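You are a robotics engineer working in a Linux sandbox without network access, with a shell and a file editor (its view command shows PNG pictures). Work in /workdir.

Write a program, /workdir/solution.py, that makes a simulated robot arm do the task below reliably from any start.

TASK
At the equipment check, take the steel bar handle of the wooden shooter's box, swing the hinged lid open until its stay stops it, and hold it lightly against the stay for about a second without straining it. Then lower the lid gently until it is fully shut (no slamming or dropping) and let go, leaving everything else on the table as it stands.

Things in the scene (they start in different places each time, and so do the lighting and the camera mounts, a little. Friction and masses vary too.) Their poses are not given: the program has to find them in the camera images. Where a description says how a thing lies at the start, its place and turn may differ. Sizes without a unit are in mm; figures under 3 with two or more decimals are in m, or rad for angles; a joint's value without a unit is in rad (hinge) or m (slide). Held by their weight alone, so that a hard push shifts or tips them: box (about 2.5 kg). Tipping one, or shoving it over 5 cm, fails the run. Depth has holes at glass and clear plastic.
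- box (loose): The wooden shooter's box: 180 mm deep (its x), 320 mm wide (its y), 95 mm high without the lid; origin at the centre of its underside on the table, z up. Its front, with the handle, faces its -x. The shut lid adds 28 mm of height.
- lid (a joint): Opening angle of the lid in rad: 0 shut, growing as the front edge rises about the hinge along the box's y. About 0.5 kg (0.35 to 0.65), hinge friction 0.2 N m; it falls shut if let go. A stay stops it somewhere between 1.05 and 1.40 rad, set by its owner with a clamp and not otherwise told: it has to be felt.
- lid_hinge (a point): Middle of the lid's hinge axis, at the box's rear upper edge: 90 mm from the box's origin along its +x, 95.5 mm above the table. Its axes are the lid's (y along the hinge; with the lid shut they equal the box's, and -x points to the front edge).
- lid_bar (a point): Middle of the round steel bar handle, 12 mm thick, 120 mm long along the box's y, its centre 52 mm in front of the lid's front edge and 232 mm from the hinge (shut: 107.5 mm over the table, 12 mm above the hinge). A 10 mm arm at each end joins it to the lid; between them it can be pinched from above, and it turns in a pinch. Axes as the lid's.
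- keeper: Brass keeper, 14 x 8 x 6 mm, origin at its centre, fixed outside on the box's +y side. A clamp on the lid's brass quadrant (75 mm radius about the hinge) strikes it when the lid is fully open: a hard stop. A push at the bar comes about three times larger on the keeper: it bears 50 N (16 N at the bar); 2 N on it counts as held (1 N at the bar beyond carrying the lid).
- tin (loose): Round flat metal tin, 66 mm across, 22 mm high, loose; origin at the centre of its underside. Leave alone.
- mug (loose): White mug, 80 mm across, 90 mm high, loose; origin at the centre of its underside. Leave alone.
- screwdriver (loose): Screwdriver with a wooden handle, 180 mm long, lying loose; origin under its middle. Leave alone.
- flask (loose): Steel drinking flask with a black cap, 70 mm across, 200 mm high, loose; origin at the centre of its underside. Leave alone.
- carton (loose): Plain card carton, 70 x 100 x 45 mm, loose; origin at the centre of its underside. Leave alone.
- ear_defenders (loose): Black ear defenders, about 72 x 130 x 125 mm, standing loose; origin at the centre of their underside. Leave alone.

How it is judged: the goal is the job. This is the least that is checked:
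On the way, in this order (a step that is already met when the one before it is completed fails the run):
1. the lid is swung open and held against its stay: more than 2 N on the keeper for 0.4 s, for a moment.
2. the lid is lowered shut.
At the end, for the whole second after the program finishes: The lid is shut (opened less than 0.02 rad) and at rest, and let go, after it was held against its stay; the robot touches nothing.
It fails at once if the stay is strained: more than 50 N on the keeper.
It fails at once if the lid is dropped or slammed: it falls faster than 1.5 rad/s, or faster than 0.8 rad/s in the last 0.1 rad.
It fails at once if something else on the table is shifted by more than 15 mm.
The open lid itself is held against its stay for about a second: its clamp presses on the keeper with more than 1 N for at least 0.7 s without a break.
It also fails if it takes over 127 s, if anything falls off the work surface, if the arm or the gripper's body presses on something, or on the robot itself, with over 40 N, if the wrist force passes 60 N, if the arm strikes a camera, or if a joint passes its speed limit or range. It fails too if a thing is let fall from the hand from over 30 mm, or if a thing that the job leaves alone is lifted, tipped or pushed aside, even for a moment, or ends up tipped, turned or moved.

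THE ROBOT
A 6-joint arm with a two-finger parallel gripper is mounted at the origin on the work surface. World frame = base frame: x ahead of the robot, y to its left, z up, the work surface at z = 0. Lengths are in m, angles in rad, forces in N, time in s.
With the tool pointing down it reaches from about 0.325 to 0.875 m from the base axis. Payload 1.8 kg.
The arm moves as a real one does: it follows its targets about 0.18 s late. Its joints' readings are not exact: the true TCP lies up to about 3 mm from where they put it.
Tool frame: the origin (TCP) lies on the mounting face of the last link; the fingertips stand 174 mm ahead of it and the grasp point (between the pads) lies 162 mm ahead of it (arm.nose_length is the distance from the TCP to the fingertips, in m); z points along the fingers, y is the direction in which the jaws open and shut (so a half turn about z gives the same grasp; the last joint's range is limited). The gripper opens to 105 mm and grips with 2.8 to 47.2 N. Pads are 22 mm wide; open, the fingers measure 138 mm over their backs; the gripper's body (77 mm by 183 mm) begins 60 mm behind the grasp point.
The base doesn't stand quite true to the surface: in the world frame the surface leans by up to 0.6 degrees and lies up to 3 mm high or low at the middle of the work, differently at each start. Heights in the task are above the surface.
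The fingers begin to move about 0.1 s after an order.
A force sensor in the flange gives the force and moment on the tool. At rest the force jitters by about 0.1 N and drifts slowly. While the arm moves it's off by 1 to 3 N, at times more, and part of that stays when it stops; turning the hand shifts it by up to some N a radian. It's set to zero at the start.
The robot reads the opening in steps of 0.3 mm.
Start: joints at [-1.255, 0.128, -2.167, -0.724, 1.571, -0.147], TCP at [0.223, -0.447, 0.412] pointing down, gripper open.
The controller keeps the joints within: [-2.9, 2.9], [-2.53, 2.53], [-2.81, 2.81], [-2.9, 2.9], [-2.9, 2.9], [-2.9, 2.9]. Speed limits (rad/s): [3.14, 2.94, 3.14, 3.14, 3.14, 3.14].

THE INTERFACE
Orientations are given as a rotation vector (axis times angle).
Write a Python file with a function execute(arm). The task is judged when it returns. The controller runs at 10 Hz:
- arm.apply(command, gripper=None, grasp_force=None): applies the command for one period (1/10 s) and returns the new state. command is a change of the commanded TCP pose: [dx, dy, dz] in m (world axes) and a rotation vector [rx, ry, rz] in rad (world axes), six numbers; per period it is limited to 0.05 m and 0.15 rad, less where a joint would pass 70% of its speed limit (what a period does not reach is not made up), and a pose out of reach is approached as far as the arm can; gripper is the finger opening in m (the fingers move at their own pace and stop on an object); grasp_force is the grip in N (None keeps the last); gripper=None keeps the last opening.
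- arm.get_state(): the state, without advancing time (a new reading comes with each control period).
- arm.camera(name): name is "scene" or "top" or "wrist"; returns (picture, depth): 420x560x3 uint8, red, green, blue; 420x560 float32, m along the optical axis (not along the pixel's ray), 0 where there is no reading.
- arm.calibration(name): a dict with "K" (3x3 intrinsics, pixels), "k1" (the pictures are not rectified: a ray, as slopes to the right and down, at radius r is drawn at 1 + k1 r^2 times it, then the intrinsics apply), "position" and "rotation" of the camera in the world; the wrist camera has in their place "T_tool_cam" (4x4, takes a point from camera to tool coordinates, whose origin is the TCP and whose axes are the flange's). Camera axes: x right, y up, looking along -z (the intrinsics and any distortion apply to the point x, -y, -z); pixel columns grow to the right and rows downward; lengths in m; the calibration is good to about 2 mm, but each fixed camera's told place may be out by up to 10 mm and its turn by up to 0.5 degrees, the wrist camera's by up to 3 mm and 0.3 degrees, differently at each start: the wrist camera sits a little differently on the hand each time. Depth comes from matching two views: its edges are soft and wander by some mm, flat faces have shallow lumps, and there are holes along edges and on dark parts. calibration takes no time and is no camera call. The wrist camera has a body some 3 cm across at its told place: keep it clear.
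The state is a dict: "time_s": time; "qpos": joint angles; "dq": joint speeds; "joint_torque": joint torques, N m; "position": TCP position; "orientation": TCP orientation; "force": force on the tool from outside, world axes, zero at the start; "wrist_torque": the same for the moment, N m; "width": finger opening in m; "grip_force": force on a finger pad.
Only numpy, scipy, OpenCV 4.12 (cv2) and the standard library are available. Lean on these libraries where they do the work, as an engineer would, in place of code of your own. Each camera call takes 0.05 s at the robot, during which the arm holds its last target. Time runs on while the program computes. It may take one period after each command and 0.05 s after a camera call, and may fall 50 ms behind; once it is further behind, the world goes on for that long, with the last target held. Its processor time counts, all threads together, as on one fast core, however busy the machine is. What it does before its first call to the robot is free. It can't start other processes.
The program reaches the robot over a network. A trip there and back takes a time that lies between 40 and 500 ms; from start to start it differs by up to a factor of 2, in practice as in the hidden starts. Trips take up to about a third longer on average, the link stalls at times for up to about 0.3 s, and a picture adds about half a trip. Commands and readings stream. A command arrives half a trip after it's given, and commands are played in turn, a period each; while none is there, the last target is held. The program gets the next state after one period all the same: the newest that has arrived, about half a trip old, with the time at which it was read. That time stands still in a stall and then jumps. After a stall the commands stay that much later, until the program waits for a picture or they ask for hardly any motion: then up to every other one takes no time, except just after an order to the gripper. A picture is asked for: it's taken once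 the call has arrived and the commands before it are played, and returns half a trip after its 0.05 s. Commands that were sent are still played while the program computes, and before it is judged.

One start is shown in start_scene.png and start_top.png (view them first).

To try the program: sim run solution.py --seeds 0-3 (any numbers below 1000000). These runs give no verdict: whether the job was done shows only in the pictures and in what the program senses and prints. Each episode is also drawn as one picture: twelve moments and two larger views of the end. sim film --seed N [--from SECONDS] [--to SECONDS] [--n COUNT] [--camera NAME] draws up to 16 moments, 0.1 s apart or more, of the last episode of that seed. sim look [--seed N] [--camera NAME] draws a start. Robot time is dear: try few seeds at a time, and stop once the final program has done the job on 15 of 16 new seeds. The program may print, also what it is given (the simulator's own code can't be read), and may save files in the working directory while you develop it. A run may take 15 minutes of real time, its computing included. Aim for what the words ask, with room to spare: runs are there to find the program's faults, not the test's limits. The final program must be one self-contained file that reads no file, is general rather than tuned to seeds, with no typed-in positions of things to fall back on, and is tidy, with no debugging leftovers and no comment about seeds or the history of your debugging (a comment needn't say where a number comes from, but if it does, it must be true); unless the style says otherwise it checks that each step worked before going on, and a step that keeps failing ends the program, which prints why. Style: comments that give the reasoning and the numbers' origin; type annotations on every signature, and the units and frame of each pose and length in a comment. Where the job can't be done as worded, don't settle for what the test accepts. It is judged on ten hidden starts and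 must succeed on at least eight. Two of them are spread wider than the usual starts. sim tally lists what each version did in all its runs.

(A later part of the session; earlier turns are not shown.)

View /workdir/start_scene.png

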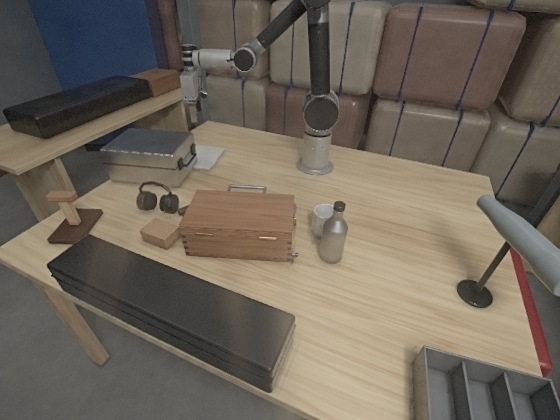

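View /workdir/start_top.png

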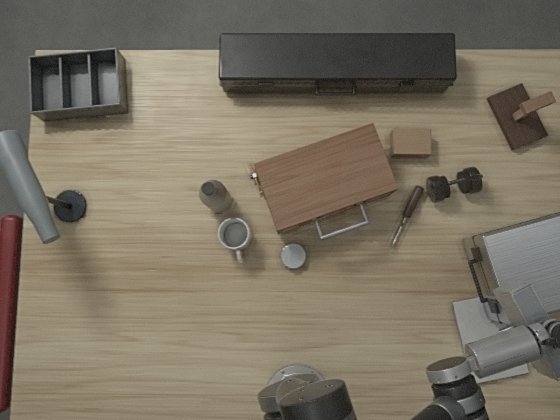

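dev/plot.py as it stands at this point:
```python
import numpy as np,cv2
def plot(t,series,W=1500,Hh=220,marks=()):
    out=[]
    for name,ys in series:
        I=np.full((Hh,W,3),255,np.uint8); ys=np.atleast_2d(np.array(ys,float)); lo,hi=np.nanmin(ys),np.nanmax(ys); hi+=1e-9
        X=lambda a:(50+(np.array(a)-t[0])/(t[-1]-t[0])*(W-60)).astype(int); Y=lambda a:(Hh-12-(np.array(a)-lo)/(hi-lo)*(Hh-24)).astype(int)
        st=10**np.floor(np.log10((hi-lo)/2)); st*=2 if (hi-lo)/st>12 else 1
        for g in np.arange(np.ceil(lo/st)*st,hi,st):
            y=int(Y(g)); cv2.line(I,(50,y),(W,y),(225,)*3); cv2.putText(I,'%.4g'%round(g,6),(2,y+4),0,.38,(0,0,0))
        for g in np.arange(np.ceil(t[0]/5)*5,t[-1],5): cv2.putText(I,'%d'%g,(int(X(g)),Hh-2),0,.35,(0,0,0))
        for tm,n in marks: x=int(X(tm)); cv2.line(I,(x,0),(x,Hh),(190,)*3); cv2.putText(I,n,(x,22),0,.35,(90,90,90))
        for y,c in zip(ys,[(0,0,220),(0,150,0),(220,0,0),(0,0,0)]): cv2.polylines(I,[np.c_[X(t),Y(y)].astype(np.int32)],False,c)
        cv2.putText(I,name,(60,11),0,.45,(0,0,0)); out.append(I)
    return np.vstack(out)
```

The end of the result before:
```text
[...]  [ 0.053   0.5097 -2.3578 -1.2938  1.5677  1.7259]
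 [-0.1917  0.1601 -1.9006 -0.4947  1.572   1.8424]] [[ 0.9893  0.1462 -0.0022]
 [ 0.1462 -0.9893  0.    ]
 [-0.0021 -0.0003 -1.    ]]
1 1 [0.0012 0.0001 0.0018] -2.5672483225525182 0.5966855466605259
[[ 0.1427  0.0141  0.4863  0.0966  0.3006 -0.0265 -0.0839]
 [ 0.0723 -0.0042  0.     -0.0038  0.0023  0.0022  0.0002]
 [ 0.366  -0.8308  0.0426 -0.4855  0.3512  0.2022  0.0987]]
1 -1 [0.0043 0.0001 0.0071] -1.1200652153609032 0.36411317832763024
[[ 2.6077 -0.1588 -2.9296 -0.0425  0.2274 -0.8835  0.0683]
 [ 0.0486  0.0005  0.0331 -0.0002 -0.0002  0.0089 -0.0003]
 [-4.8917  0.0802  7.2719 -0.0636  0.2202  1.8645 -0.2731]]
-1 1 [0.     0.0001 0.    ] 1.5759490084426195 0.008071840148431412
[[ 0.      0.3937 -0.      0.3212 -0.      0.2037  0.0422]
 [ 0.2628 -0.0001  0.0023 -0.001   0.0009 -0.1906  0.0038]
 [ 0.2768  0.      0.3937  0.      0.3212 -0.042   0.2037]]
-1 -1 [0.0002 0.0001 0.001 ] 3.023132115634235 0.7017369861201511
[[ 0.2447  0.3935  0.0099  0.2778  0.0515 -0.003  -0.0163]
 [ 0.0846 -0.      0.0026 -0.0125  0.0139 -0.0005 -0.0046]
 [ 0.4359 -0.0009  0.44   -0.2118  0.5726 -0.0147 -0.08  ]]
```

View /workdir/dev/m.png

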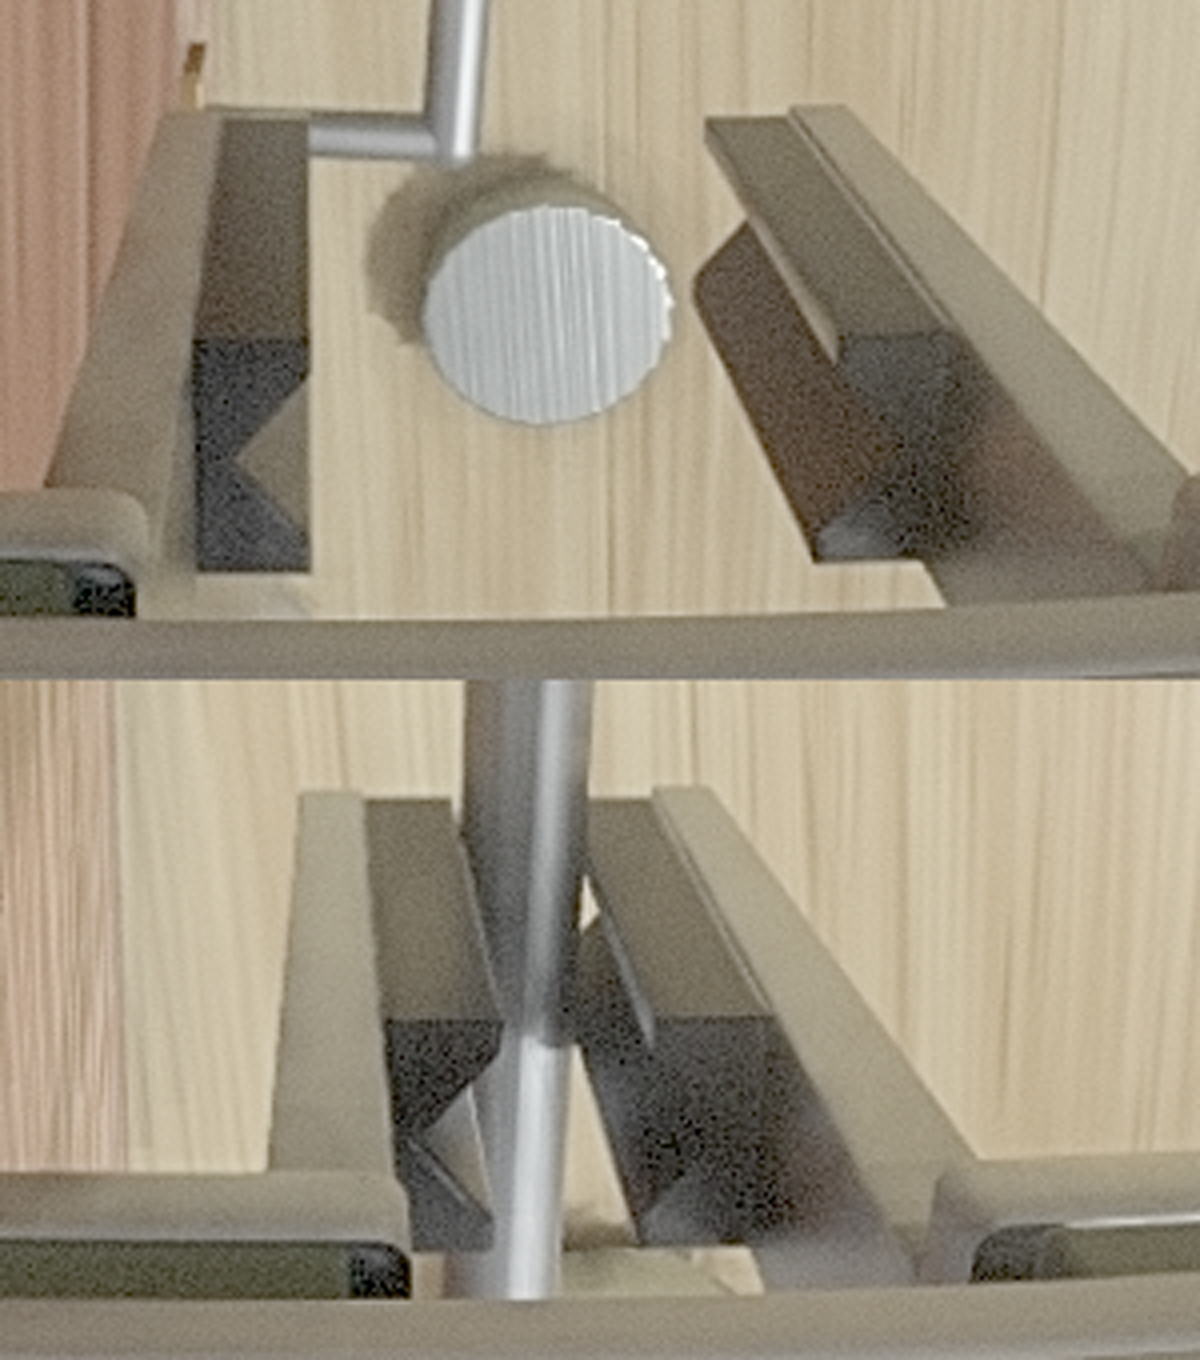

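```bash
cd /workdir; cat > dev/a4.py <<'E'
import sys,glob,pickle; sys.path.insert(0,'dev')
from plot import *
def ik(p):
    r=np.sqrt(p[:,0]**2+p[:,1]**2-.073**2); q1=np.arctan2(p[:,1],p[:,0])-np.arctan2(.073,r)
    u,w=r-.2037,p[:,2]+.042-.2768; e=np.arccos((u*u+w*w-.3937**2-.3212**2)/(2*.3937*.3212))
    a=np.arctan2(u,w)-np.arctan2(.3212*np.sin(e),.3937+.3212*np.cos(e))
    return np.c_[q1,a,-e,np.pi/2-a-e]
ims=[]
for f in sys.argv[1:]:
    d=pickle.load(open(f,'rb')); L=d['log']
    t=np.array([l[2]['time_s'] for l in L]); g=lambda k:np.array([l[2][k] for l in L])
    qc=ik(np.array([l[1] for l in L])); q=g('qpos')[:,:4]; dq=g('dq')[:,:4]
    # local delay by best match
    E=[];Dl=[]
    n=np.arange(len(L)); 
    for i in n:
        w=slice(max(0,i-25),i+25); best=[]
        ds=np.arange(3,11,.25)
        for D in ds:
            e=np.array([np.interp(n[w]-D,n,qc[:,j]) for j in range(4)]).T-q[w]; best.append(np.abs(np.diff(e,axis=0)).sum())
        D=ds[np.argmin(best)]; Dl.append(D)
    D=np.median(Dl); print(D)
    e=np.array([np.interp(n-D,n,qc[:,j]) for j in range(4)]).T-q
    mk=[(t[i],L[i][0]) for i in range(1,len(L)) if L[i][0]!=L[i-1][0]]
    ims.append(plot(t,[('err mrad',(e*1e3).clip(-25,25).T),('dq',dq.clip(-.05,.05).T),('tau',g('joint_torque')[:,:4].T)],marks=mk,Hh=260))
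cv2.imwrite('dev/d.png',np.vstack(ims))
E
python3 dev/a4.py dev/s_346864.pkl dev/s_341096.pkl
```

View /workdir/dev/d.png

```text
5.5
6.0
```

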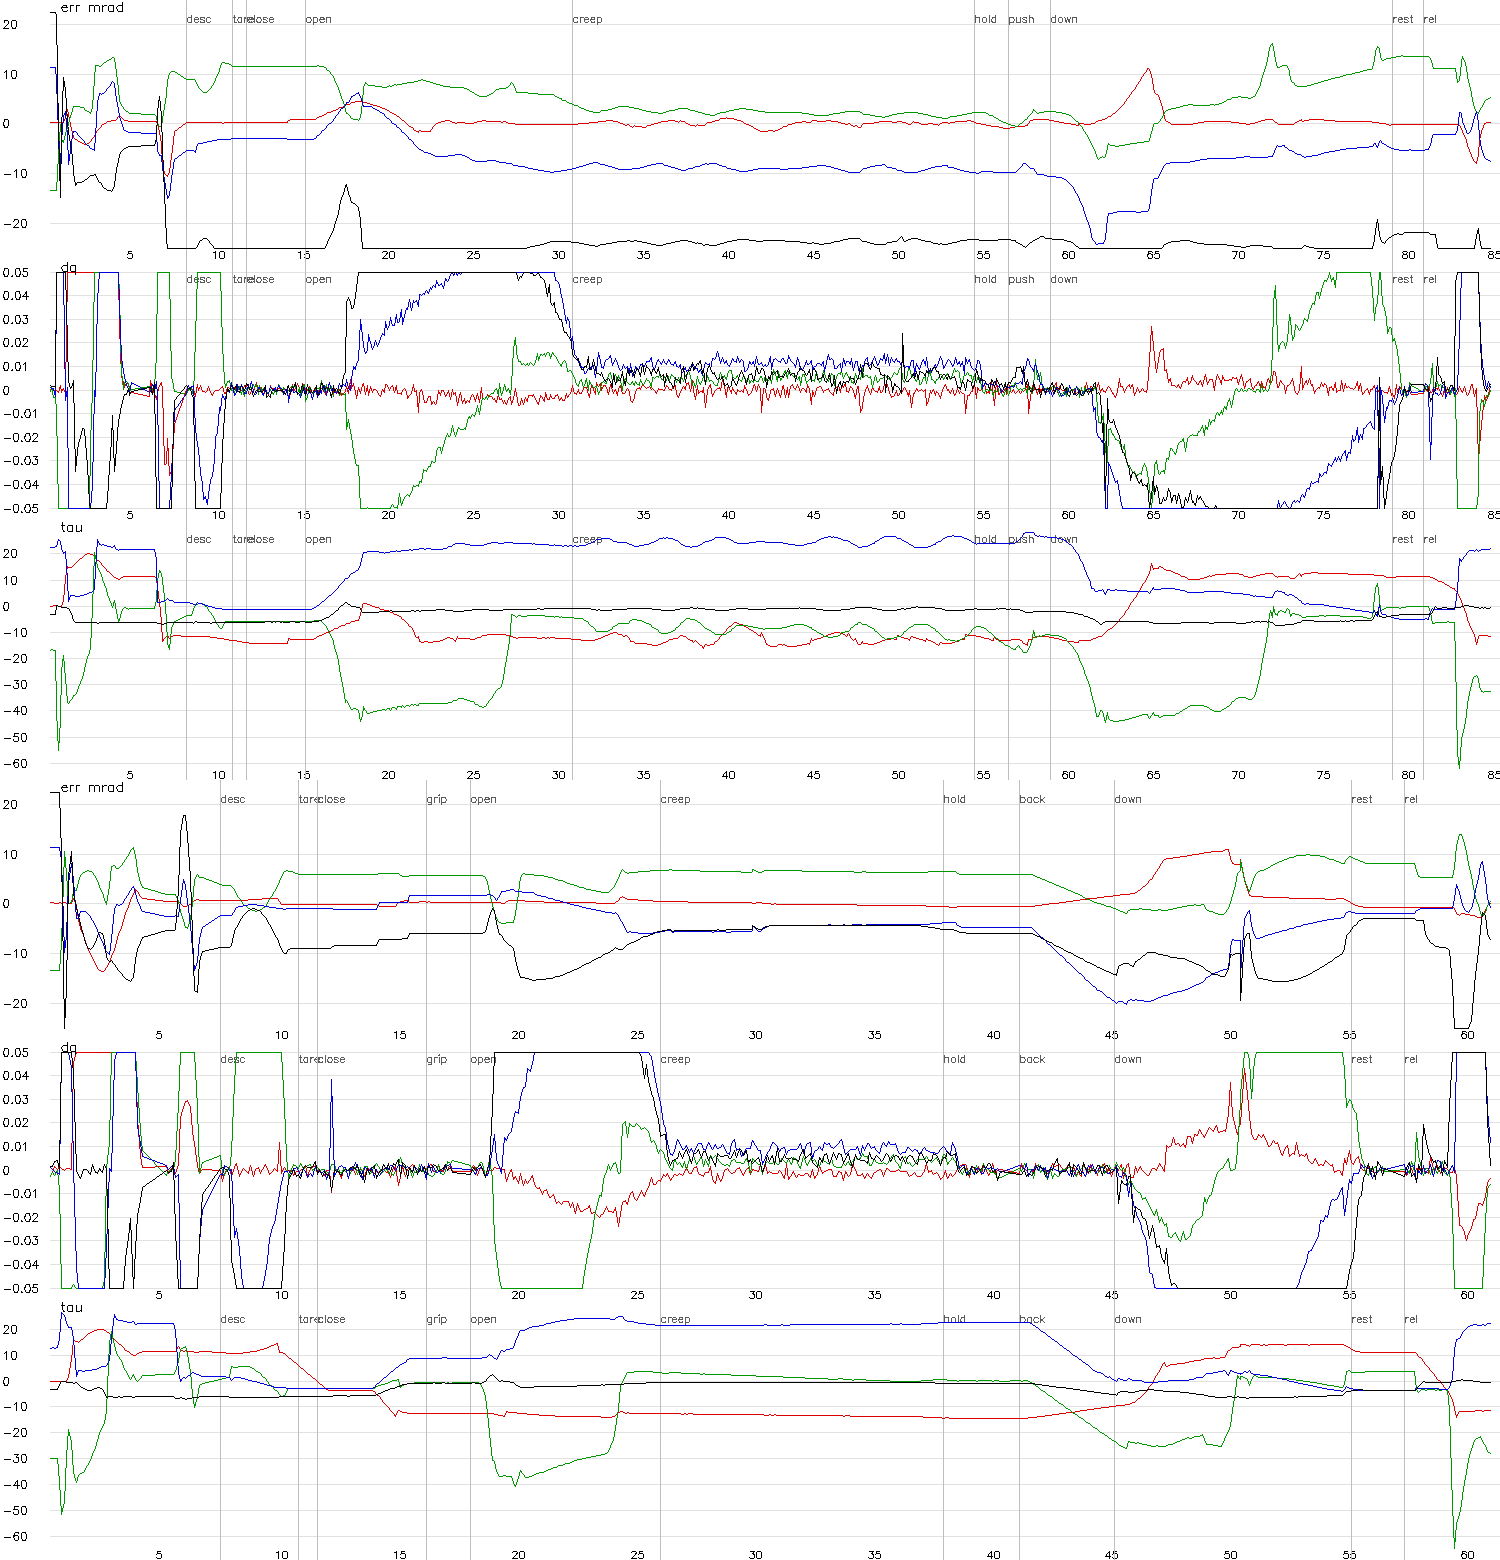

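```bash
cd /workdir; cat > solution.py <<'E'
"""Open the shooter's box to its stay, hold it there lightly, and shut it again.

The top camera finds the lid and the wrist camera measures the handle. The hand then
pinches the bar from above and carries it round the hinge without turning, since turning
shifts the force sensor's zero by several N. The stay and the shut position are both felt.

Units are m, rad, N and s. Frames: "world" (robot base), "tool" (origin at the TCP) and
"box" (origin under the middle of the box, x from handle to hinge, y along the hinge, z up).
"""
from dataclasses import dataclass
from typing import Any, Optional

import cv2
import numpy as np
from scipy.spatial.transform import Rotation
from scipy.stats import siegelslopes

PERIOD = 0.1  # s, one control period

# The box as the task describes it: m, box frame, lid shut.
LID_DEPTH, LID_WIDTH, LID_TOP = 0.180, 0.320, 0.123
HINGE = np.array([0.090, 0.0, 0.0955])
BAR = np.array([-0.142, 0.0, 0.1075])
BAR_RADIUS, BAR_LENGTH, BAR_STANDOFF = 0.006, 0.120, 0.052

# Tool axes in the box frame: fingers down, jaws closing across the bar.
HAND_IN_BOX = Rotation.from_euler("xz", [np.pi, -np.pi / 2])
# TCP for the wrist picture (m, box frame). The camera is then above the lid's front edge
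# and the fingertips are 56 mm higher than the tallest loose thing, the flask.
LOOK_POINT = np.array([-0.125, 0.0, 0.430])
# m of jaw opening: a finger is 16.5 mm thick, so the inner one clears the lid by 15 mm.
JAWS_OPEN = 0.040
# m from the TCP to the bar along tool z. The pads span about 130 to 174 mm; the bar is
# seated high on them because it travels towards the tips as the lid opens.
SEAT = 0.145

# N per pad. Lifting the heaviest lid takes about 4 N, carried by pad friction alone
# (coefficient measured at about 1, two pads). Once the lid is steep it leans on a pad
# instead, and the lightest grip makes the jaws a force limiter: they give at about 6 N.
GRIP_LIFT, GRIP_LIGHT, GRIP_LOWER = 6.0, 2.8, 4.5
STEEP = 0.6  # rad of lid angle at which the grip changes

# Lid speeds in rad/s. Feeling is slow because a reading takes 0.6 to 0.8 s to act on:
# at 2.6 mm/s of bar travel the hand overruns the stay by about 2 mm.
SWING_SPEED, FEEL_SPEED, LANDING_SPEED = 0.10, 0.011, 0.02
SWING_ACCELERATION = 0.05  # rad/s^2
# rad: the stay's range of 1.05 to 1.40, widened for pose error and for taking a baseline.
FEEL_FROM, FEEL_TO = 0.99, 1.46

# N at the bar, along its path, beyond carrying the lid. The task counts 1 N as held and
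# 16 N as strain, but about 6 N would already rock the 2.5 kg box on its rear edge.
TOUCH_FORCE, HOLD_FORCE = 1.0, 1.6
HOLD_TIME = 1.0  # s
BLOCKED_FORCE = 9.0  # N in all, twice what the heaviest lid needs
SHUT_FORCE = 3.0  # N downward; a free lid resists with 0.9 N of hinge friction at most

ATTEMPTS = 3


class StepFailed(Exception):
    """A step did not pass its check; the message says why."""


@dataclass
class Box:
    """Pose of the box frame in the world."""

    origin: np.ndarray  # m, world
    rotation: Rotation  # box to world

    def to_world(self, points: np.ndarray) -> np.ndarray:
        """Points in m, from the box frame to the world."""
        return self.origin + self.rotation.apply(points)

    def from_world(self, points: np.ndarray) -> np.ndarray:
        """Points in m, from the world to the box frame."""
        return (points - self.origin) @ self.rotation.as_matrix()


class Hand:
    """Absolute TCP targets on top of the arm's incremental commands."""

    def __init__(self, arm: Any) -> None:
        self.arm = arm
        self.state = arm.get_state()
        self.position = np.array(self.state["position"])  # m, world, commanded
        self.rotation = Rotation.from_rotvec(self.state["orientation"])  # tool to world

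    def step(self, position: np.ndarray, rotation: Rotation) -> None:
        """Command a nearby TCP pose (m, world) for one period."""
        turn = (rotation * self.rotation.inv()).as_rotvec()
        self.state = self.arm.apply(np.r_[position - self.position, turn])
        self.position, self.rotation = position, rotation

    def grip(self, opening: float, force: float) -> None:
        """Order a jaw opening (m) and grip (N); takes one period."""
        self.state = self.arm.apply(np.zeros(6), gripper=opening, grasp_force=force)

    def move(self, position: np.ndarray, rotation: Rotation, speed: float) -> None:
        """Ease along a straight line to a TCP pose (m, world), peaking at speed (m/s)."""
        start, start_rotation = self.position, self.rotation
        turn = (rotation * start_rotation.inv()).as_rotvec()
        # Turning peaks at 0.9 rad/s, under the controller's 1.5, so nothing is clipped.
        duration = np.pi / 2 * max(np.linalg.norm(position - start) / speed,
                                   np.linalg.norm(turn) / 0.9)
        count = max(3, int(np.ceil(duration / PERIOD)))
        for share in (1 - np.cos(np.pi * np.arange(1, count + 1) / count)) / 2:
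            self.step(start + share * (position - start),
                      Rotation.from_rotvec(share * turn) * start_rotation)

    def rest(self, seconds: float) -> np.ndarray:
        """Hold the target; returns the mean force reading (N, world)."""
        forces = []
        for _ in range(round(seconds / PERIOD)):
            self.step(self.position, self.rotation)
            forces.append(self.state["force"])
        return np.mean(forces, axis=0)

    def settle(self) -> None:
        """Wait until the readings show the arm at its target."""
        self.rest(0.8)  # link delay plus the arm's lag
        for _ in range(30):
            # 3 mm: the commanded pose starts about 1 mm from the reported one.
            if np.linalg.norm(self.state["position"] - self.position) < 0.003:
                self.rest(0.3)
                return
            self.rest(PERIOD)
        raise StepFailed("the arm did not reach its target")


def camera_points(depth: np.ndarray, calibration: dict) -> np.ndarray:
    """The valid pixels of a depth picture as N x 3 points (m, camera frame)."""
    rows, columns = np.nonzero(depth > 0)
    pixels = np.c_[columns, rows].astype(np.float32)[:, None]
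    distortion = np.array([calibration["k1"], 0.0, 0.0, 0.0])
    slopes = cv2.undistortPoints(pixels, np.asarray(calibration["K"]), distortion)[:, 0]
    return np.c_[slopes[:, 0], -slopes[:, 1], -np.ones(len(rows))] * depth[rows, columns, None]


def fit_plane(points: np.ndarray, tolerance: float, name: str) -> np.ndarray:
    """(a, b, c) of the near-level plane z = a x + b y + c that most points (m) lie on."""
    if len(points) < 500:
        raise StepFailed(f"too few depth readings on the {name}")
    design = np.c_[points[:, :2], np.ones(len(points))]
    plane = np.array([0.0, 0.0, np.median(points[:, 2])])
    for band in tolerance * np.array([4, 2, 1, 1]):
        near = np.abs(height_over(plane, points)) < band
        plane = np.linalg.lstsq(design[near], points[near, 2], rcond=None)[0]
    return plane


def height_over(plane: np.ndarray, points: np.ndarray) -> np.ndarray:
    """Height (m) of points over a plane given in the same frame."""
    return points[:, 2] - points[:, :2] @ plane[:2] - plane[2]


def find_box(arm: Any) -> Box:
    """Rough pose from the top camera: the lid-sized rectangle at the lid's height."""
    calibration = arm.calibration("top")
    points = camera_points(arm.camera("top")[1], calibration)
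    points = Rotation.from_rotvec(calibration["rotation"]).apply(points) + calibration["position"]
    table = fit_plane(points[np.abs(points[:, 2]) < 0.04][::9], 0.005, "table")
    level = points[np.abs(height_over(table, points) - LID_TOP) < 0.010, :2]

    cell = 0.005  # m, about two pixels of the top camera
    edges = np.arange(-1.0, 1.0, cell)  # m, world x and y: all of the arm's reach
    occupied = (np.histogram2d(*level.T, bins=[edges, edges])[0] > 0).astype(np.float32)
    dx, dy = np.mgrid[-44:45, -44:45] * cell  # m, holds the lid and its rim at any turn
    best_score, best_yaw, best_cell = -np.inf, 0.0, (0, 0)
    for yaw in np.radians(np.arange(-90, 90, 2)):
        outside = np.maximum(np.abs(dx * np.cos(yaw) + dy * np.sin(yaw)) - LID_DEPTH / 2,
                             np.abs(dy * np.cos(yaw) - dx * np.sin(yaw)) - LID_WIDTH / 2)
        # An empty rim is asked for too, so that a larger flat top does not match.
        lid, rim = outside < 0, (outside > 0) & (outside < 0.02)
        score = cv2.filter2D(occupied, -1, (lid / lid.sum() - rim / rim.sum()).astype(np.float32))
        if score.max() > best_score:
            best_score, best_yaw = score.max(), yaw
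            best_cell = np.unravel_index(score.argmax(), score.shape)
    if best_score < 0.65:  # 1 is a perfect match
        raise StepFailed("the top camera shows nothing shaped like the lid")

    centre = edges[list(best_cell)] + cell / 2  # m, world
    # The handle is sought on the long side nearer the robot; the wrist camera confirms it.
    if centre @ [np.cos(best_yaw), np.sin(best_yaw)] < 0:
        best_yaw += np.pi
    return Box(np.r_[centre, 0.0], Rotation.from_euler("z", best_yaw))


def look_at_box(hand: Hand, box: Box) -> np.ndarray:
    """Take a wrist picture from above the handle; returns its points (m, box frame)."""
    hand.move(box.to_world(LOOK_POINT), box.rotation * HAND_IN_BOX, 0.3)
    hand.settle()
    calibration = hand.arm.calibration("wrist")
    mount = np.asarray(calibration["T_tool_cam"])
    points = camera_points(hand.arm.camera("wrist")[1], calibration) @ mount[:3, :3].T
    points += mount[:3, 3]  # m, tool frame

    # The fingers stand symmetrically about tool y = 0, which reveals the camera's mounting
    # error across the jaws. They are read on their sides, half a pad's width from the axis.
    x, y, z = points.T
    sides = y[(np.abs(x - 0.011) < 0.005) & (np.abs(y) < 0.05) & (z > 0.145) & (z < 0.168)]
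    if min(np.sum(sides > 0), np.sum(sides < 0)) > 30:
        points[:, 1] -= (np.median(sides[sides > 0]) + np.median(sides[sides < 0])) / 2

    state = hand.arm.get_state()
    return box.from_world(Rotation.from_rotvec(state["orientation"]).apply(points)
                          + state["position"])


def lid_plane(points: np.ndarray) -> np.ndarray:
    """Plane of the lid's top among points (m, box frame), read 25 mm inside its edges."""
    half_size = [LID_DEPTH / 2 - 0.025, LID_WIDTH / 2 - 0.025, 0.025]
    inside = np.all(np.abs(points - [0.0, 0.0, LID_TOP]) < half_size, axis=1)
    return fit_plane(points[inside][::5], 0.002, "lid")


def refine_box(points: np.ndarray, rough: Box) -> Box:
    """Pose from wrist points (m, in the rough box frame).

    The lid's top gives tilt and height, its front edge the yaw, and the handle the place.
    """
    plane = lid_plane(points)
    height = height_over(plane, points)
    front = points[(np.abs(height) < 0.003) & (np.abs(points[:, 0] + LID_DEPTH / 2) < 0.04)]
    edge = []  # m: (y, x) of the front edge in each 5 mm strip
    for y in np.arange(-0.13, 0.13, 0.005):
        strip = front[np.abs(front[:, 1] - y) < 0.0025, 0]
        if len(strip) > 30:
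            edge.append((y, np.sort(strip)[2]))  # the outermost two may be strays
    if len(edge) < 20:
        raise StepFailed("the wrist camera does not show the lid's front edge")
    edge_y, edge_x = np.transpose(edge)
    slope, offset = siegelslopes(edge_x, edge_y)

    # The upper side of the handle is some 11 mm below the lid's top.
    steel = points[(np.abs(height + 0.011) < 0.004) & (np.abs(points[:, 1]) < 0.09)]
    ahead = offset + slope * steel[:, 1] - steel[:, 0]  # m in front of the edge
    arms = steel[(ahead > 0.015) & (ahead < 0.040), 1]
    bar = ahead[(np.abs(ahead - BAR_STANDOFF) < 0.015) & (np.abs(steel[:, 1]) < 0.04)]
    if min(np.sum(arms > 0), np.sum(arms < 0), len(bar)) < 30:
        raise StepFailed("the wrist camera does not show the handle")
    left, right = np.median(arms[arms > 0]), np.median(arms[arms < 0])
    if abs(left - right - BAR_LENGTH) > 0.015 or abs(np.median(bar) - BAR_STANDOFF) > 0.006:
        raise StepFailed("what the wrist camera shows does not measure like the handle")

    up = [-plane[0], -plane[1], 1.0]
    along = [slope, 1.0, plane[0] * slope + plane[1]]
    correction = Rotation.align_vectors([up, along], [[0, 0, 1], [0, 1, 0]])[0]
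    bar_y = (left + right) / 2
    bar_x = offset + slope * bar_y - np.median(bar)
    bar_z = plane @ [bar_x, bar_y, 1.0] - (LID_TOP - BAR[2])
    origin = np.array([bar_x, bar_y, bar_z]) - correction.apply(BAR)
    return Box(rough.to_world(origin), rough.rotation * correction)


def tcp_on_arc(angle: float, seat: float) -> np.ndarray:
    """TCP (m, box frame) with the lid at angle (rad) and the bar seat (m) below the TCP."""
    return HINGE + Rotation.from_euler("y", angle).apply(BAR - HINGE) + [0.0, 0.0, seat]


def pinch_bar(hand: Hand, box: Box) -> np.ndarray:
    """Pinch the bar; returns the force reading (N, world) of the empty hand there."""
    rotation = box.rotation * HAND_IN_BOX
    seated = tcp_on_arc(0.0, SEAT)  # m, box frame
    hand.move(box.to_world(seated + [0.0, 0.0, 0.05]), rotation, 0.15)
    free = hand.rest(0.8)
    # The joints stick for several mm when they reverse, and not all equally long. Going
    # 6 mm too deep and coming back up gets that over with while the jaws are still open.
    for rise in np.linspace(0.05, -0.006, 20):  # m, box z
        hand.step(box.to_world(seated + [0.0, 0.0, rise]), rotation)
        if np.linalg.norm(hand.state["force"] - free) > 8.0:  # N, clear of the motion error
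            raise StepFailed("the fingers struck something on the way down to the bar")
    hand.rest(0.5)
    hand.move(box.to_world(seated), rotation, 0.01)
    hand.grip(0.022, GRIP_LIFT)
    hand.settle()
    zero = hand.rest(0.6)
    # Closing at 8 mm/s keeps the first pad from knocking the box if the bar is off centre.
    for opening in np.arange(0.022, 0.009, -0.0008):
        hand.grip(opening, GRIP_LIFT)
    hand.grip(0.0, GRIP_LIFT)
    hand.rest(0.8)
    if abs(hand.state["width"] - 2 * BAR_RADIUS) > 0.003:
        raise StepFailed(f"the jaws closed to {hand.state['width'] * 1e3:.1f} mm, not on the bar")
    return zero


def let_go(hand: Hand) -> None:
    """Open the jaws and lift them straight up, clear of the handle."""
    hand.grip(JAWS_OPEN, GRIP_LIFT)
    for _ in range(30):
        hand.rest(PERIOD)
        if hand.state["width"] > JAWS_OPEN - 0.003:
            hand.move(hand.position + [0.0, 0.0, 0.06], hand.rotation, 0.1)
            return
    raise StepFailed("the jaws did not open")


class Lid:
    """The lid, moved by its pinched bar."""

    def __init__(self, hand: Hand, box: Box, zero: np.ndarray) -> None:
        self.hand, self.box = hand, box
        self.zero = zero  # N, world: the reading with no load
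        self.angle = 0.0  # rad, commanded
        self.seat = SEAT  # m, TCP to bar
        self.times: list[float] = []  # s, of each distinct reading
        self.efforts: list[float] = []  # N, the hand's push on the bar towards open

    def turn(self, change: float) -> None:
        """Turn the lid by change (rad) for one period and record the effort."""
        # An opening lid rolls the bar down the pad that pushes it, one radius per radian.
        # A hand that rises less than that wedges the bar and shoves the box, while rising
        # more only lets the light grip slip, so it rises half as much again once steep.
        # On the way down the bar spins in place without wedging.
        if change > 0:
            self.seat += change * BAR_RADIUS * (1.5 if self.angle > STEEP else 1.0)
        self.angle += change
        self.hand.step(self.box.to_world(tcp_on_arc(self.angle, self.seat)), self.hand.rotation)

        state = self.hand.state
        if self.times and state["time_s"] <= self.times[-1]:
            return
        # Only force along the bar's path turns the lid; the hinge takes the rest.
        bar = state["position"] + Rotation.from_rotvec(state["orientation"]).apply([0, 0, self.seat])
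        path = np.cross([0.0, 1.0, 0.0], self.box.from_world(bar) - HINGE)
        path = self.box.rotation.apply(path / np.linalg.norm(path))
        self.times.append(state["time_s"])
        self.efforts.append(float((self.zero - state["force"]) @ path))
        if state["width"] < BAR_RADIUS:
            raise StepFailed("the bar slipped out of the jaws")

    def pause(self, seconds: float) -> None:
        """Keep the lid where it is, still recording."""
        for _ in range(round(seconds / PERIOD)):
            self.turn(0.0)

    def effort(self) -> float:
        """The present effort (N), over three readings to calm the sensor's noise."""
        return float(np.mean(self.efforts[-3:]))

    def swing(self, goal: float, end_speed: float, grip: float) -> None:
        """Swing to goal (rad), arriving at end_speed (rad/s); grip (N) is set on passing STEEP."""
        direction, speed = np.sign(goal - self.angle), end_speed
        while (remaining := direction * (goal - self.angle)) > 0:
            speed = min(speed + SWING_ACCELERATION * PERIOD, SWING_SPEED,
                        np.sqrt(end_speed ** 2 + 2 * SWING_ACCELERATION * remaining))
            before = self.angle
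            self.turn(direction * speed * PERIOD)
            if (before < STEEP) != (self.angle < STEEP):
                self.hand.grip(0.0, grip)
            if direction * np.median(self.efforts[-5:]) > BLOCKED_FORCE:
                raise StepFailed(f"the lid is blocked near {self.angle:.2f} rad")

    def feel_for_stay(self) -> float:
        """Creep open until the effort rises; returns the effort (N) that just carries the lid."""
        start = len(self.efforts)
        while self.angle < FEEL_TO:
            count = len(self.efforts)
            self.turn(FEEL_SPEED * PERIOD)
            if len(self.efforts) == count:  # the link has stalled: don't push on blind
                self.turn(0.0)
            # The lid gets lighter as it rises, so the baseline trails 1 to 3 s behind.
            carrying = float(np.median(self.efforts[-30:-10]))
            if len(self.efforts) - start > 15 and self.effort() > carrying + TOUCH_FORCE:
                return carrying
        raise StepFailed(f"no stay was felt up to {FEEL_TO} rad")

    def hold_on_stay(self, carrying: float) -> bool:
        """Keep HOLD_FORCE over carrying (N) for HOLD_TIME; False if nothing pushes back."""
        for _ in range(4):
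            self.pause(0.8)  # lets the commands under way play out
            while self.effort() > carrying + HOLD_FORCE:
                smooth = np.convolve(self.efforts, np.ones(3) / 3)[:len(self.efforts)]
                last_slack = np.flatnonzero(smooth <= carrying + HOLD_FORCE)[-1]
                if self.times[-1] - self.times[last_slack] >= HOLD_TIME:
                    print(f"held on the stay at {self.angle:.2f} rad with "
                          f"{self.effort() - carrying:.1f} N at the bar")
                    return True
                self.turn(0.0)
            self.turn(0.003)  # 0.7 mm at the bar, about 1 N more against a real stop
        return False

    def open_and_hold(self) -> None:
        """Swing up to the stay and hold the lid against it."""
        self.swing(FEEL_FROM, FEEL_SPEED, GRIP_LIGHT)
        while not self.hold_on_stay(self.feel_for_stay()):
            if self.times[-1] > 85.0:  # s: leaves time to shut the lid within the 127 s
                raise StepFailed("the stay never pushed back steadily")

    def shut(self) -> None:
        """Lower the lid until the box is felt to carry it."""
        if self.angle > 0.05:  # rad: 12 mm at the bar, more than it slips in the pinch
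            self.swing(0.05, LANDING_SPEED, GRIP_LOWER)
        while self.angle > -0.06:
            self.turn(-LANDING_SPEED * PERIOD)
            if self.angle < 0.03 and self.effort() < -SHUT_FORCE:
                return
        raise StepFailed("the lid was not felt to land on the box")


def take_handle(hand: Hand) -> Lid:
    """Find the box and pinch its bar, starting afresh if a check fails."""
    hand.grip(JAWS_OPEN, GRIP_LIFT)
    rough: Optional[Box] = None
    for attempt in range(1, ATTEMPTS + 1):
        try:
            # Once the arm is over the box it hides the lid from the top camera.
            rough = rough or find_box(hand.arm)
            rough = box = refine_box(look_at_box(hand, rough), rough)
            return Lid(hand, box, pinch_bar(hand, box))
        except StepFailed as failure:
            print(f"taking the handle, attempt {attempt}: {failure}")
            let_go(hand)
    raise StepFailed("the handle could not be taken")


def confirm_shut(hand: Hand, box: Box) -> None:
    """Check with the wrist camera that the lid lies parallel to the table."""
    points = look_at_box(hand, box)
    table = fit_plane(points[np.abs(points[:, 2]) < 0.015][::5], 0.002, "table")
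    opening = table[0] - lid_plane(points)[0]  # rad
    if abs(opening) > 0.01:  # half of what the task allows
        raise StepFailed(f"the lid still stands {opening:.3f} rad open")
    print(f"lid shut (seen at {opening:.3f} rad) and let go")


def execute(arm: Any) -> None:
    """Do the job; a step that fails ends the program with its reason."""
    hand = Hand(arm)
    try:
        lid = take_handle(hand)
        try:
            lid.open_and_hold()
        except StepFailed as failure:
            # The lid would fall if it were let go, so it is put down in any case.
            print(f"opening failed: {failure}; lowering the lid")
        lid.shut()
        let_go(hand)
        confirm_shut(hand, lid.box)
    except StepFailed as failure:
        print(f"stopped: {failure}")
E
cat > dev/wrap.py <<'E'

_execute=execute
def execute(arm):
    import pickle,sys
    D=dict(log=[],v=[],wcal=arm.calibration('wrist')); boxes=[]
    s0=arm.get_state(); cmd=[s0['position'].copy()]
    class A:
        def __getattr__(s,k): return getattr(arm,k)
        def apply(s,c,**k):
            st=arm.apply(c,**k); cmd[0]=cmd[0]+c[:3]; f=sys._getframe(); tag=''; seat=SEAT
            while f:
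                n=f.f_code.co_name
                if n=='turn': seat=f.f_locals['self'].seat
                if not tag and n in('pinch_bar','swing','feel_for_stay','hold_on_stay','shut','let_go'):
                    tag=n
                    if n=='pinch_bar' and f.f_back and 'zero' not in f.f_locals: tag='pre'
                f=f.f_back
            D['log'].append((tag,cmd[0],st,seat)); return st
        def camera(s,n):
            r=arm.camera(n); D['v'].append((r,arm.get_state())); return r
    g=globals(); rb=g['refine_box']; lk=g['look_at_box']; lg=g['let_go']
    def rb2(p,r):
        b=rb(p,r); boxes.append(b); d=r.from_world(b.origin)
        print('refine',(d*1e3).round(1),np.degrees((r.rotation.inv()*b.rotation).as_rotvec()).round(2),'box',b.origin.round(3),np.degrees(b.rotation.as_rotvec()[2]).round(1)); return b
    def lk2(h,b):
        p=lk(h,b)
        if boxes:
            try: rb2(p,b)
            except Exception as e: print(e)
        return p
    g['refine_box']=rb2; g['look_at_box']=lk2
    try: _execute(A())
    finally:
        g['refine_box']=rb; g['look_at_box']=lk
        if boxes: D['o']=boxes[0].origin; D['Rb']=boxes[0].rotation.as_matrix()
        n='/workdir/dev/r_%d.pkl'%(arm.calibration('top')['position'][0]*1e6); pickle.dump(D,open(n,'wb')); print(n)
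E
cat > dev/a5.py <<'E'
import sys,glob,pickle; sys.path.insert(0,'dev')
from plot import *
from scipy.spatial.transform import Rotation as Rot
ims=[]
for f in sys.argv[1:]:
    d=pickle.load(open(f,'rb')); Rb,o=d['Rb'],d['o']; L=[l for l in d['log'] if l[0]]
    L=L[[l[0] for l in L].index('pinch_bar')-6:-8]
    t=np.array([l[2]['time_s'] for l in L]); g=lambda k:np.array([l[2][k] for l in L]); seat=np.array([l[3] for l in L])
    F=g('force')@Rb; F-=F[:6].mean(0)
    G=(g('position')+Rot.from_rotvec(g('orientation')).apply(np.outer(seat,[0,0,1]))-o)@Rb
    rr=np.hypot(G[:,2]-.0955,.09-G[:,0])-.2323; th=np.arctan2(G[:,2]-.0955,.09-G[:,0])
    ft=-(F[:,0]*np.sin(th)+F[:,2]*np.cos(th))
    mk=[(t[i],L[i][0]) for i in range(1,len(L)) if L[i][0]!=L[i-1][0]]
    ims.append(plot(t,[(f+' F xyz',F.T),('ft, width-12, 5*th',[ft.clip(-4,10),g('width').clip(0.008,.02)*1e3-12,5*(th-.052)]),('r y',(np.array([rr,G[:,1]])*1e3).clip(-6,6))],marks=mk,Hh=180))
cv2.imwrite('dev/d.png',np.vstack(ims))
E
cat solution.py dev/wrap.py > dev/run.py; sim run dev/run.py --seeds 0-2; python3 dev/a5.py dev/r_341096.pkl dev/r_346864.pkl dev/r_334105.pkl
```

View /workdir/dev/d.png

```text
seed 0: ran (59.69 s, 0.58 s of it while the program computed)
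  peaks (forces smoothed over 0.04 s; joint_speed as a share of its limit): {'wrist_N': 15.52, 'joint_speed': 0.39}
  printed:
    refine [-1.6 -4.8  2. ] [ 0.12  0.12 -1.78] box [ 0.554 -0.036  0.002] -27.8
    held on the stay at 1.10 rad with 2.5 N at the bar
    refine [ 0.7 -0.2  0. ] [-0.    0.01 -0.47] box [ 0.554 -0.037  0.002] -28.2
    lid shut (seen at 0.000 rad) and let go
    /workdir/dev/r_341096.pkl
seed 1: ran (77.01 s, 0.57 s of it while the program computed)
  peaks (forces smoothed over 0.04 s; joint_speed as a share of its limit): {'wrist_N': 15.29, 'joint_speed': 0.32}
  printed:
    refine [  8.4 -14.2  -2.4] [-0.17  0.66 -0.17] box [ 0.619  0.082 -0.002] -6.2
    held on the stay at 1.27 rad with 3.5 N at the bar
    refine [-0.4 -0.5  0. ] [-0.    0.03 -0.66] box [ 0.619  0.082 -0.002] -6.8
    lid shut (seen at 0.000 rad) and let go
    /workdir/dev/r_346864.pkl
seed 2: ran (66.48 s, 0.6 s of it while the program computed)
  peaks (forces smoothed over 0.04 s; joint_speed as a share of its limit): {'wrist_N': 13.62, 'joint_speed': 0.32}
  printed:
    refine [-7.7 -6.9 -1.5] [ 0.25  0.39 -1.31] box [ 0.609  0.037 -0.001] -9.3
    held on the stay at 1.17 rad with 2.7 N at the bar
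    refine [-0.2 -0.1 -0. ] [ 0.    0.02 -0.52] box [ 0.609  0.037 -0.002] -9.8
    lid shut (seen at 0.001 rad) and let go
    /workdir/dev/r_334105.pkl
seed 0 drawn, picture: /workdir/pics/film_10_0.png
seed 1 drawn, picture: /workdir/pics/film_10_1.png
seed 2 drawn, picture: /workdir/pics/film_10_2.png
3 run
```

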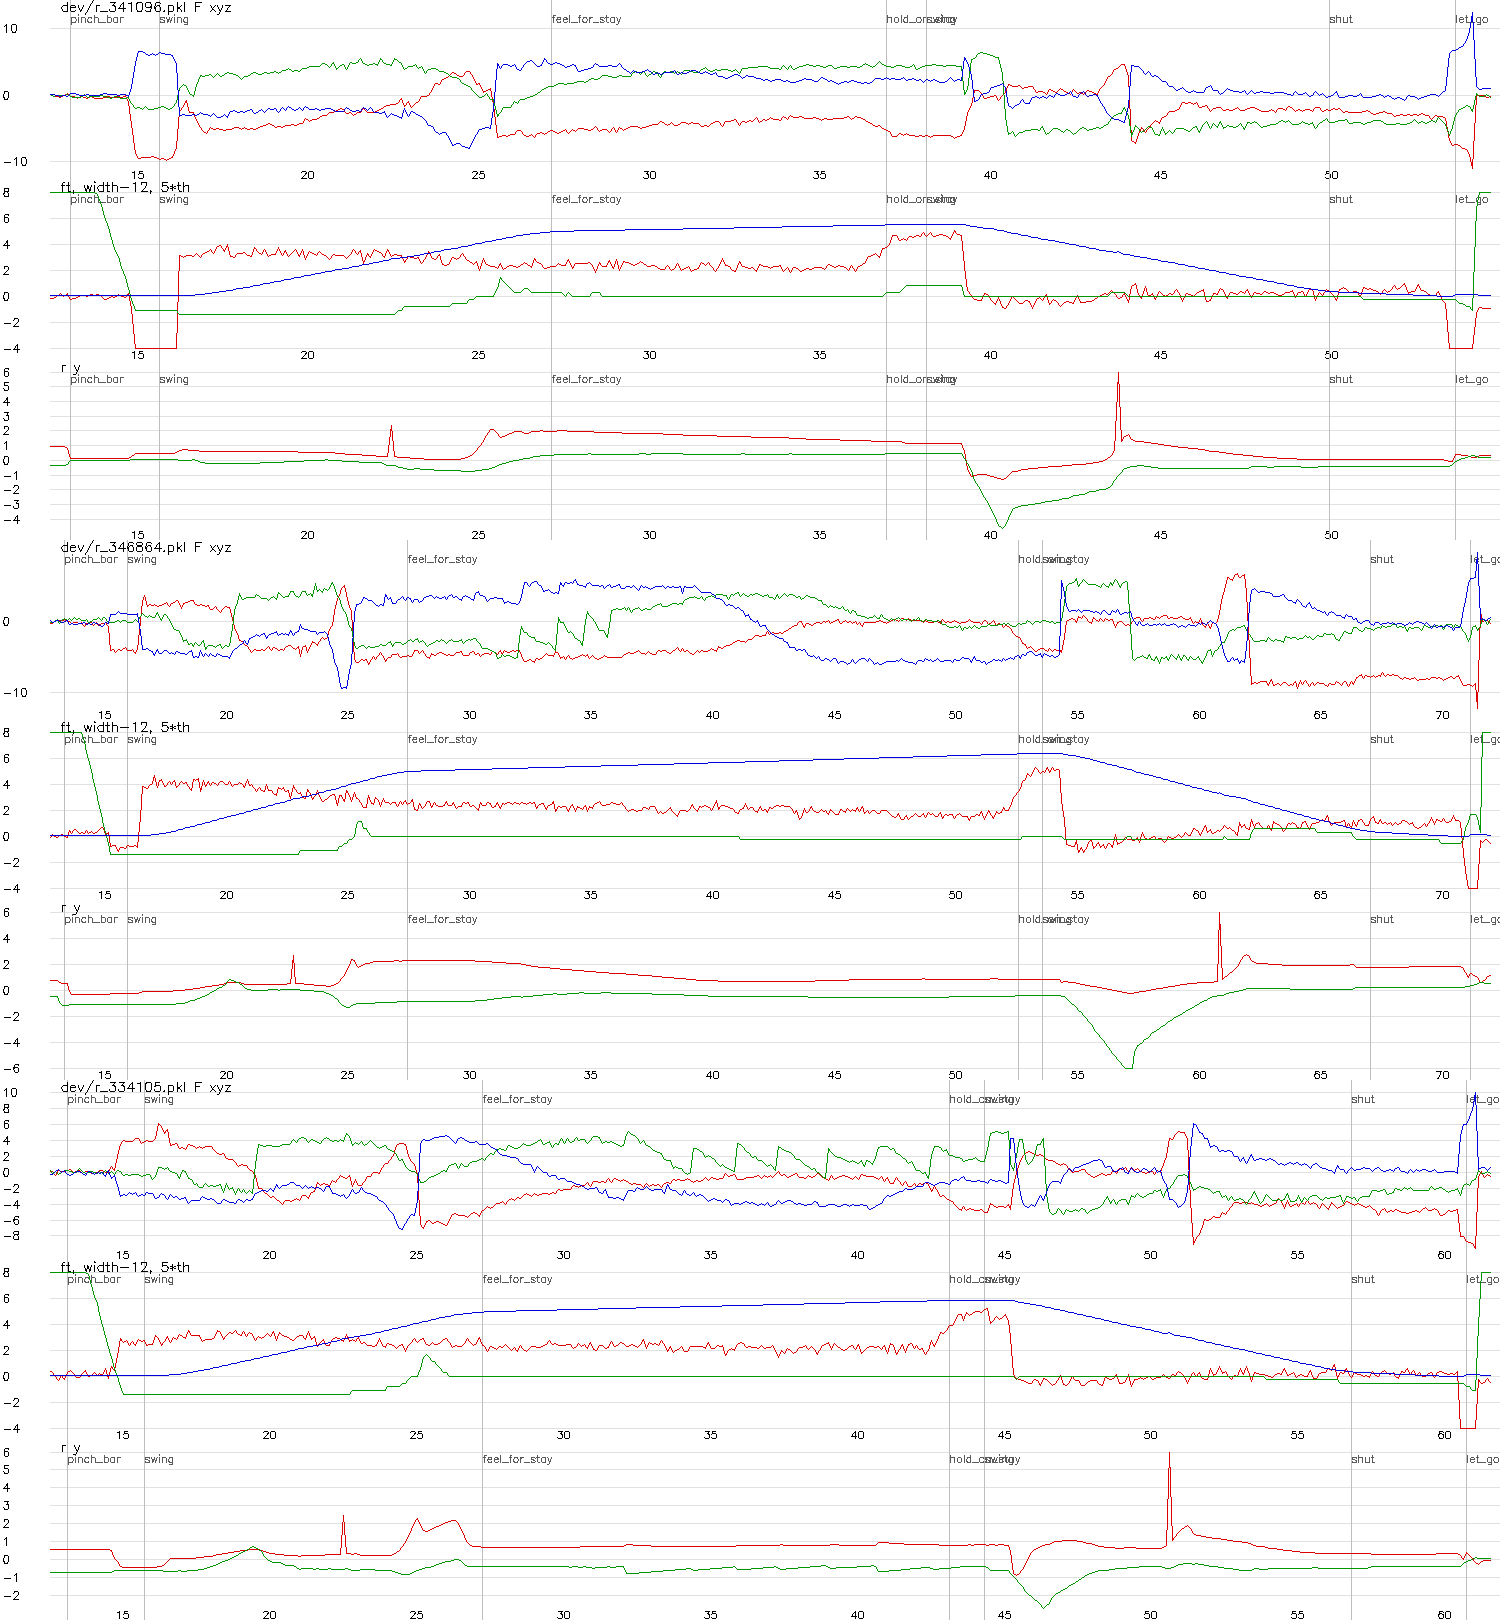

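```bash
cd /workdir; cat solution.py > dev/t4.py; cat >> dev/t4.py <<'E'

def execute(arm):
    global SEAT
    SEAT=0.166
    hand=Hand(arm); lid=take_handle(hand)
    for i in range(80):
        hand.step(lid.box.to_world(tcp_on_arc(0,SEAT-i*.0004)),hand.rotation); s=hand.state
        if i%4==0: print(round((lid.box.from_world(s['position'])[2]-.1075)*1e3,1),round(s['width']*1e3,1),round(s['grip_force'],1),lid.box.rotation.inv().apply(s['force']-lid.zero).round(1))
    let_go(hand)
E
sim run dev/t4.py --seeds 3-4
cat > dev/a6.py <<'E'
import sys,glob,pickle; sys.path.insert(0,'.')
from solution import *
for f in sorted(glob.glob('dev/r_*.pkl')):
    d=pickle.load(open(f,'rb')); Rb,o=d['Rb'],d['o']; c=d['wcal']; T=c['T_tool_cam']; out=[]
    for (im,z),s in d['v'][1:]:
        R=Rotation.from_rotvec(s['orientation']).as_matrix()
        xs=np.arange(-.1,-.08,.0002); ys=np.arange(-.12,.1,.002); X,Y=np.meshgrid(xs,ys)
        P=np.stack([X,Y,X*0+.123],-1).reshape(-1,3)@Rb.T+o; P=((P-s['position'])@R-T[:3,3])@T[:3,:3]*[1,-1,-1]
        uv=cv2.projectPoints(P,np.zeros(3),np.zeros(3),c['K'],np.array([c['k1'],0,0,0]))[0].reshape(*X.shape,2).astype(np.float32)
        I=cv2.remap(im[...,1].astype(np.float32),uv[...,0],uv[...,1],cv2.INTER_CUBIC); g=-np.gradient(cv2.GaussianBlur(I,(0,0),2),axis=1)
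        k,b=siegelslopes(xs[g.argmax(1)],ys); out+=[round(-np.degrees(k),2),round(b*1e3+90,1)]
    print(f,out)
E
python3 dev/a6.py
```

```text
seed 3: ran (26.42 s, 0.42 s of it while the program computed)
  peaks (forces smoothed over 0.04 s; joint_speed as a share of its limit): {'wrist_N': 17.53, 'joint_speed': 0.24}
  printed:
    166.9 11.7 6.0 [ 1.1 -1.6 -0.9]
    166.9 11.7 6.0 [ 1.  -1.5 -0.8]
    166.9 11.7 6.0 [ 1.  -1.3 -0.9]
    166.4 12.0 6.0 [-9.8  1.8 10.6]
    165.0 12.0 6.0 [-11.3   0.3  10.3]
    163.6 12.0 6.0 [-11.5  -0.1  10.3]
    162.2 12.0 6.0 [-10.6   0.8  11.1]
    160.7 12.0 6.0 [-10.7   0.5  10.5]
    159.2 12.0 6.0 [-11.1  -0.6  11.1]
    157.7 12.0 6.0 [-11.   -0.4  11. ]
    156.2 12.0 6.0 [-11.3  -0.2  11.4]
    154.8 12.0 6.0 [-11.6  -0.4  10.8]
    153.3 12.0 6.0 [-11.   -0.6  11.1]
    151.7 12.0 6.0 [-11.   -0.2  11.1]
    150.0 11.4 5.4 [-9.5 -0.5  9.1]
    148.5 10.9 5.7 [-11.4   0.6  10.6]
    147.3 10.9 6.0 [-12.    0.4  13.6]
    145.9 11.2 6.0 [-12.3  -0.2  13.5]
    144.3 11.2 6.0 [-12.4  -0.2  13.9]
    142.8 11.4 6.0 [-12.4  -0.6  13.8]
seed 4: ran (27.36 s, 0.37 s of it while the program computed)
  peaks (forces smoothed over 0.04 s; joint_speed as a share of its limit): {'wrist_N': 17.64, 'joint_speed': 0.33}
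  printed:
    167.1 11.7 6.0 [ 3.1 -1.3 -2.8]
    167.1 11.7 6.0 [ 3.2 -1.4 -2.7]
    167.1 11.7 6.0 [ 2.8 -1.3 -2.7]
    166.2 12.0 6.0 [-11.9  -1.1  12.5]
    164.8 12.6 6.0 [-12.2  -0.5  13. ]
    163.4 13.4 6.0 [-12.2  -0.7  12.8]
    162.1 14.2 6.0 [-12.   -1.1  12.6]
    160.6 15.1 6.0 [-12.4  -0.9  11.7]
    159.2 15.6 6.0 [-12.5  -0.7  12. ]
    157.8 16.5 6.0 [-12.4  -0.8  13.3]
    156.0 14.8 5.9 [-12.6   0.3  11.6]
    154.2 10.9 5.4 [-10.3  -0.7   9.7]
    153.2 10.9 6.0 [-11.6  -1.   12.9]
    151.8 10.6 6.0 [-11.1  -0.2  14.1]
    150.2 10.6 6.0 [-10.4  -0.8  13.8]
    148.6 10.6 6.0 [-10.2  -0.8  14.2]
    147.0 10.6 6.0 [-10.   -0.6  13.6]
    145.4 10.6 6.0 [-9.8 -0.7 14. ]
    143.8 10.6 6.0 [-10.1  -0.5  14.1]
    142.2 10.6 6.0 [-10.4  -0.6  13.8]
seed 3 drawn, picture: /workdir/pics/film_12_3.png
seed 4 drawn, picture: /workdir/pics/film_12_4.png
2 run
dev/r_334105.pkl [np.float64(0.87), np.float64(-3.2), np.float64(0.64), np.float64(-5.4)]
dev/r_341096.pkl [np.float64(0.76), np.float64(-2.3), np.float64(0.8), np.float64(-3.2)]
dev/r_346864.pkl [np.float64(-0.57), np.float64(0.7), np.float64(-0.0), np.float64(-0.2)]
```

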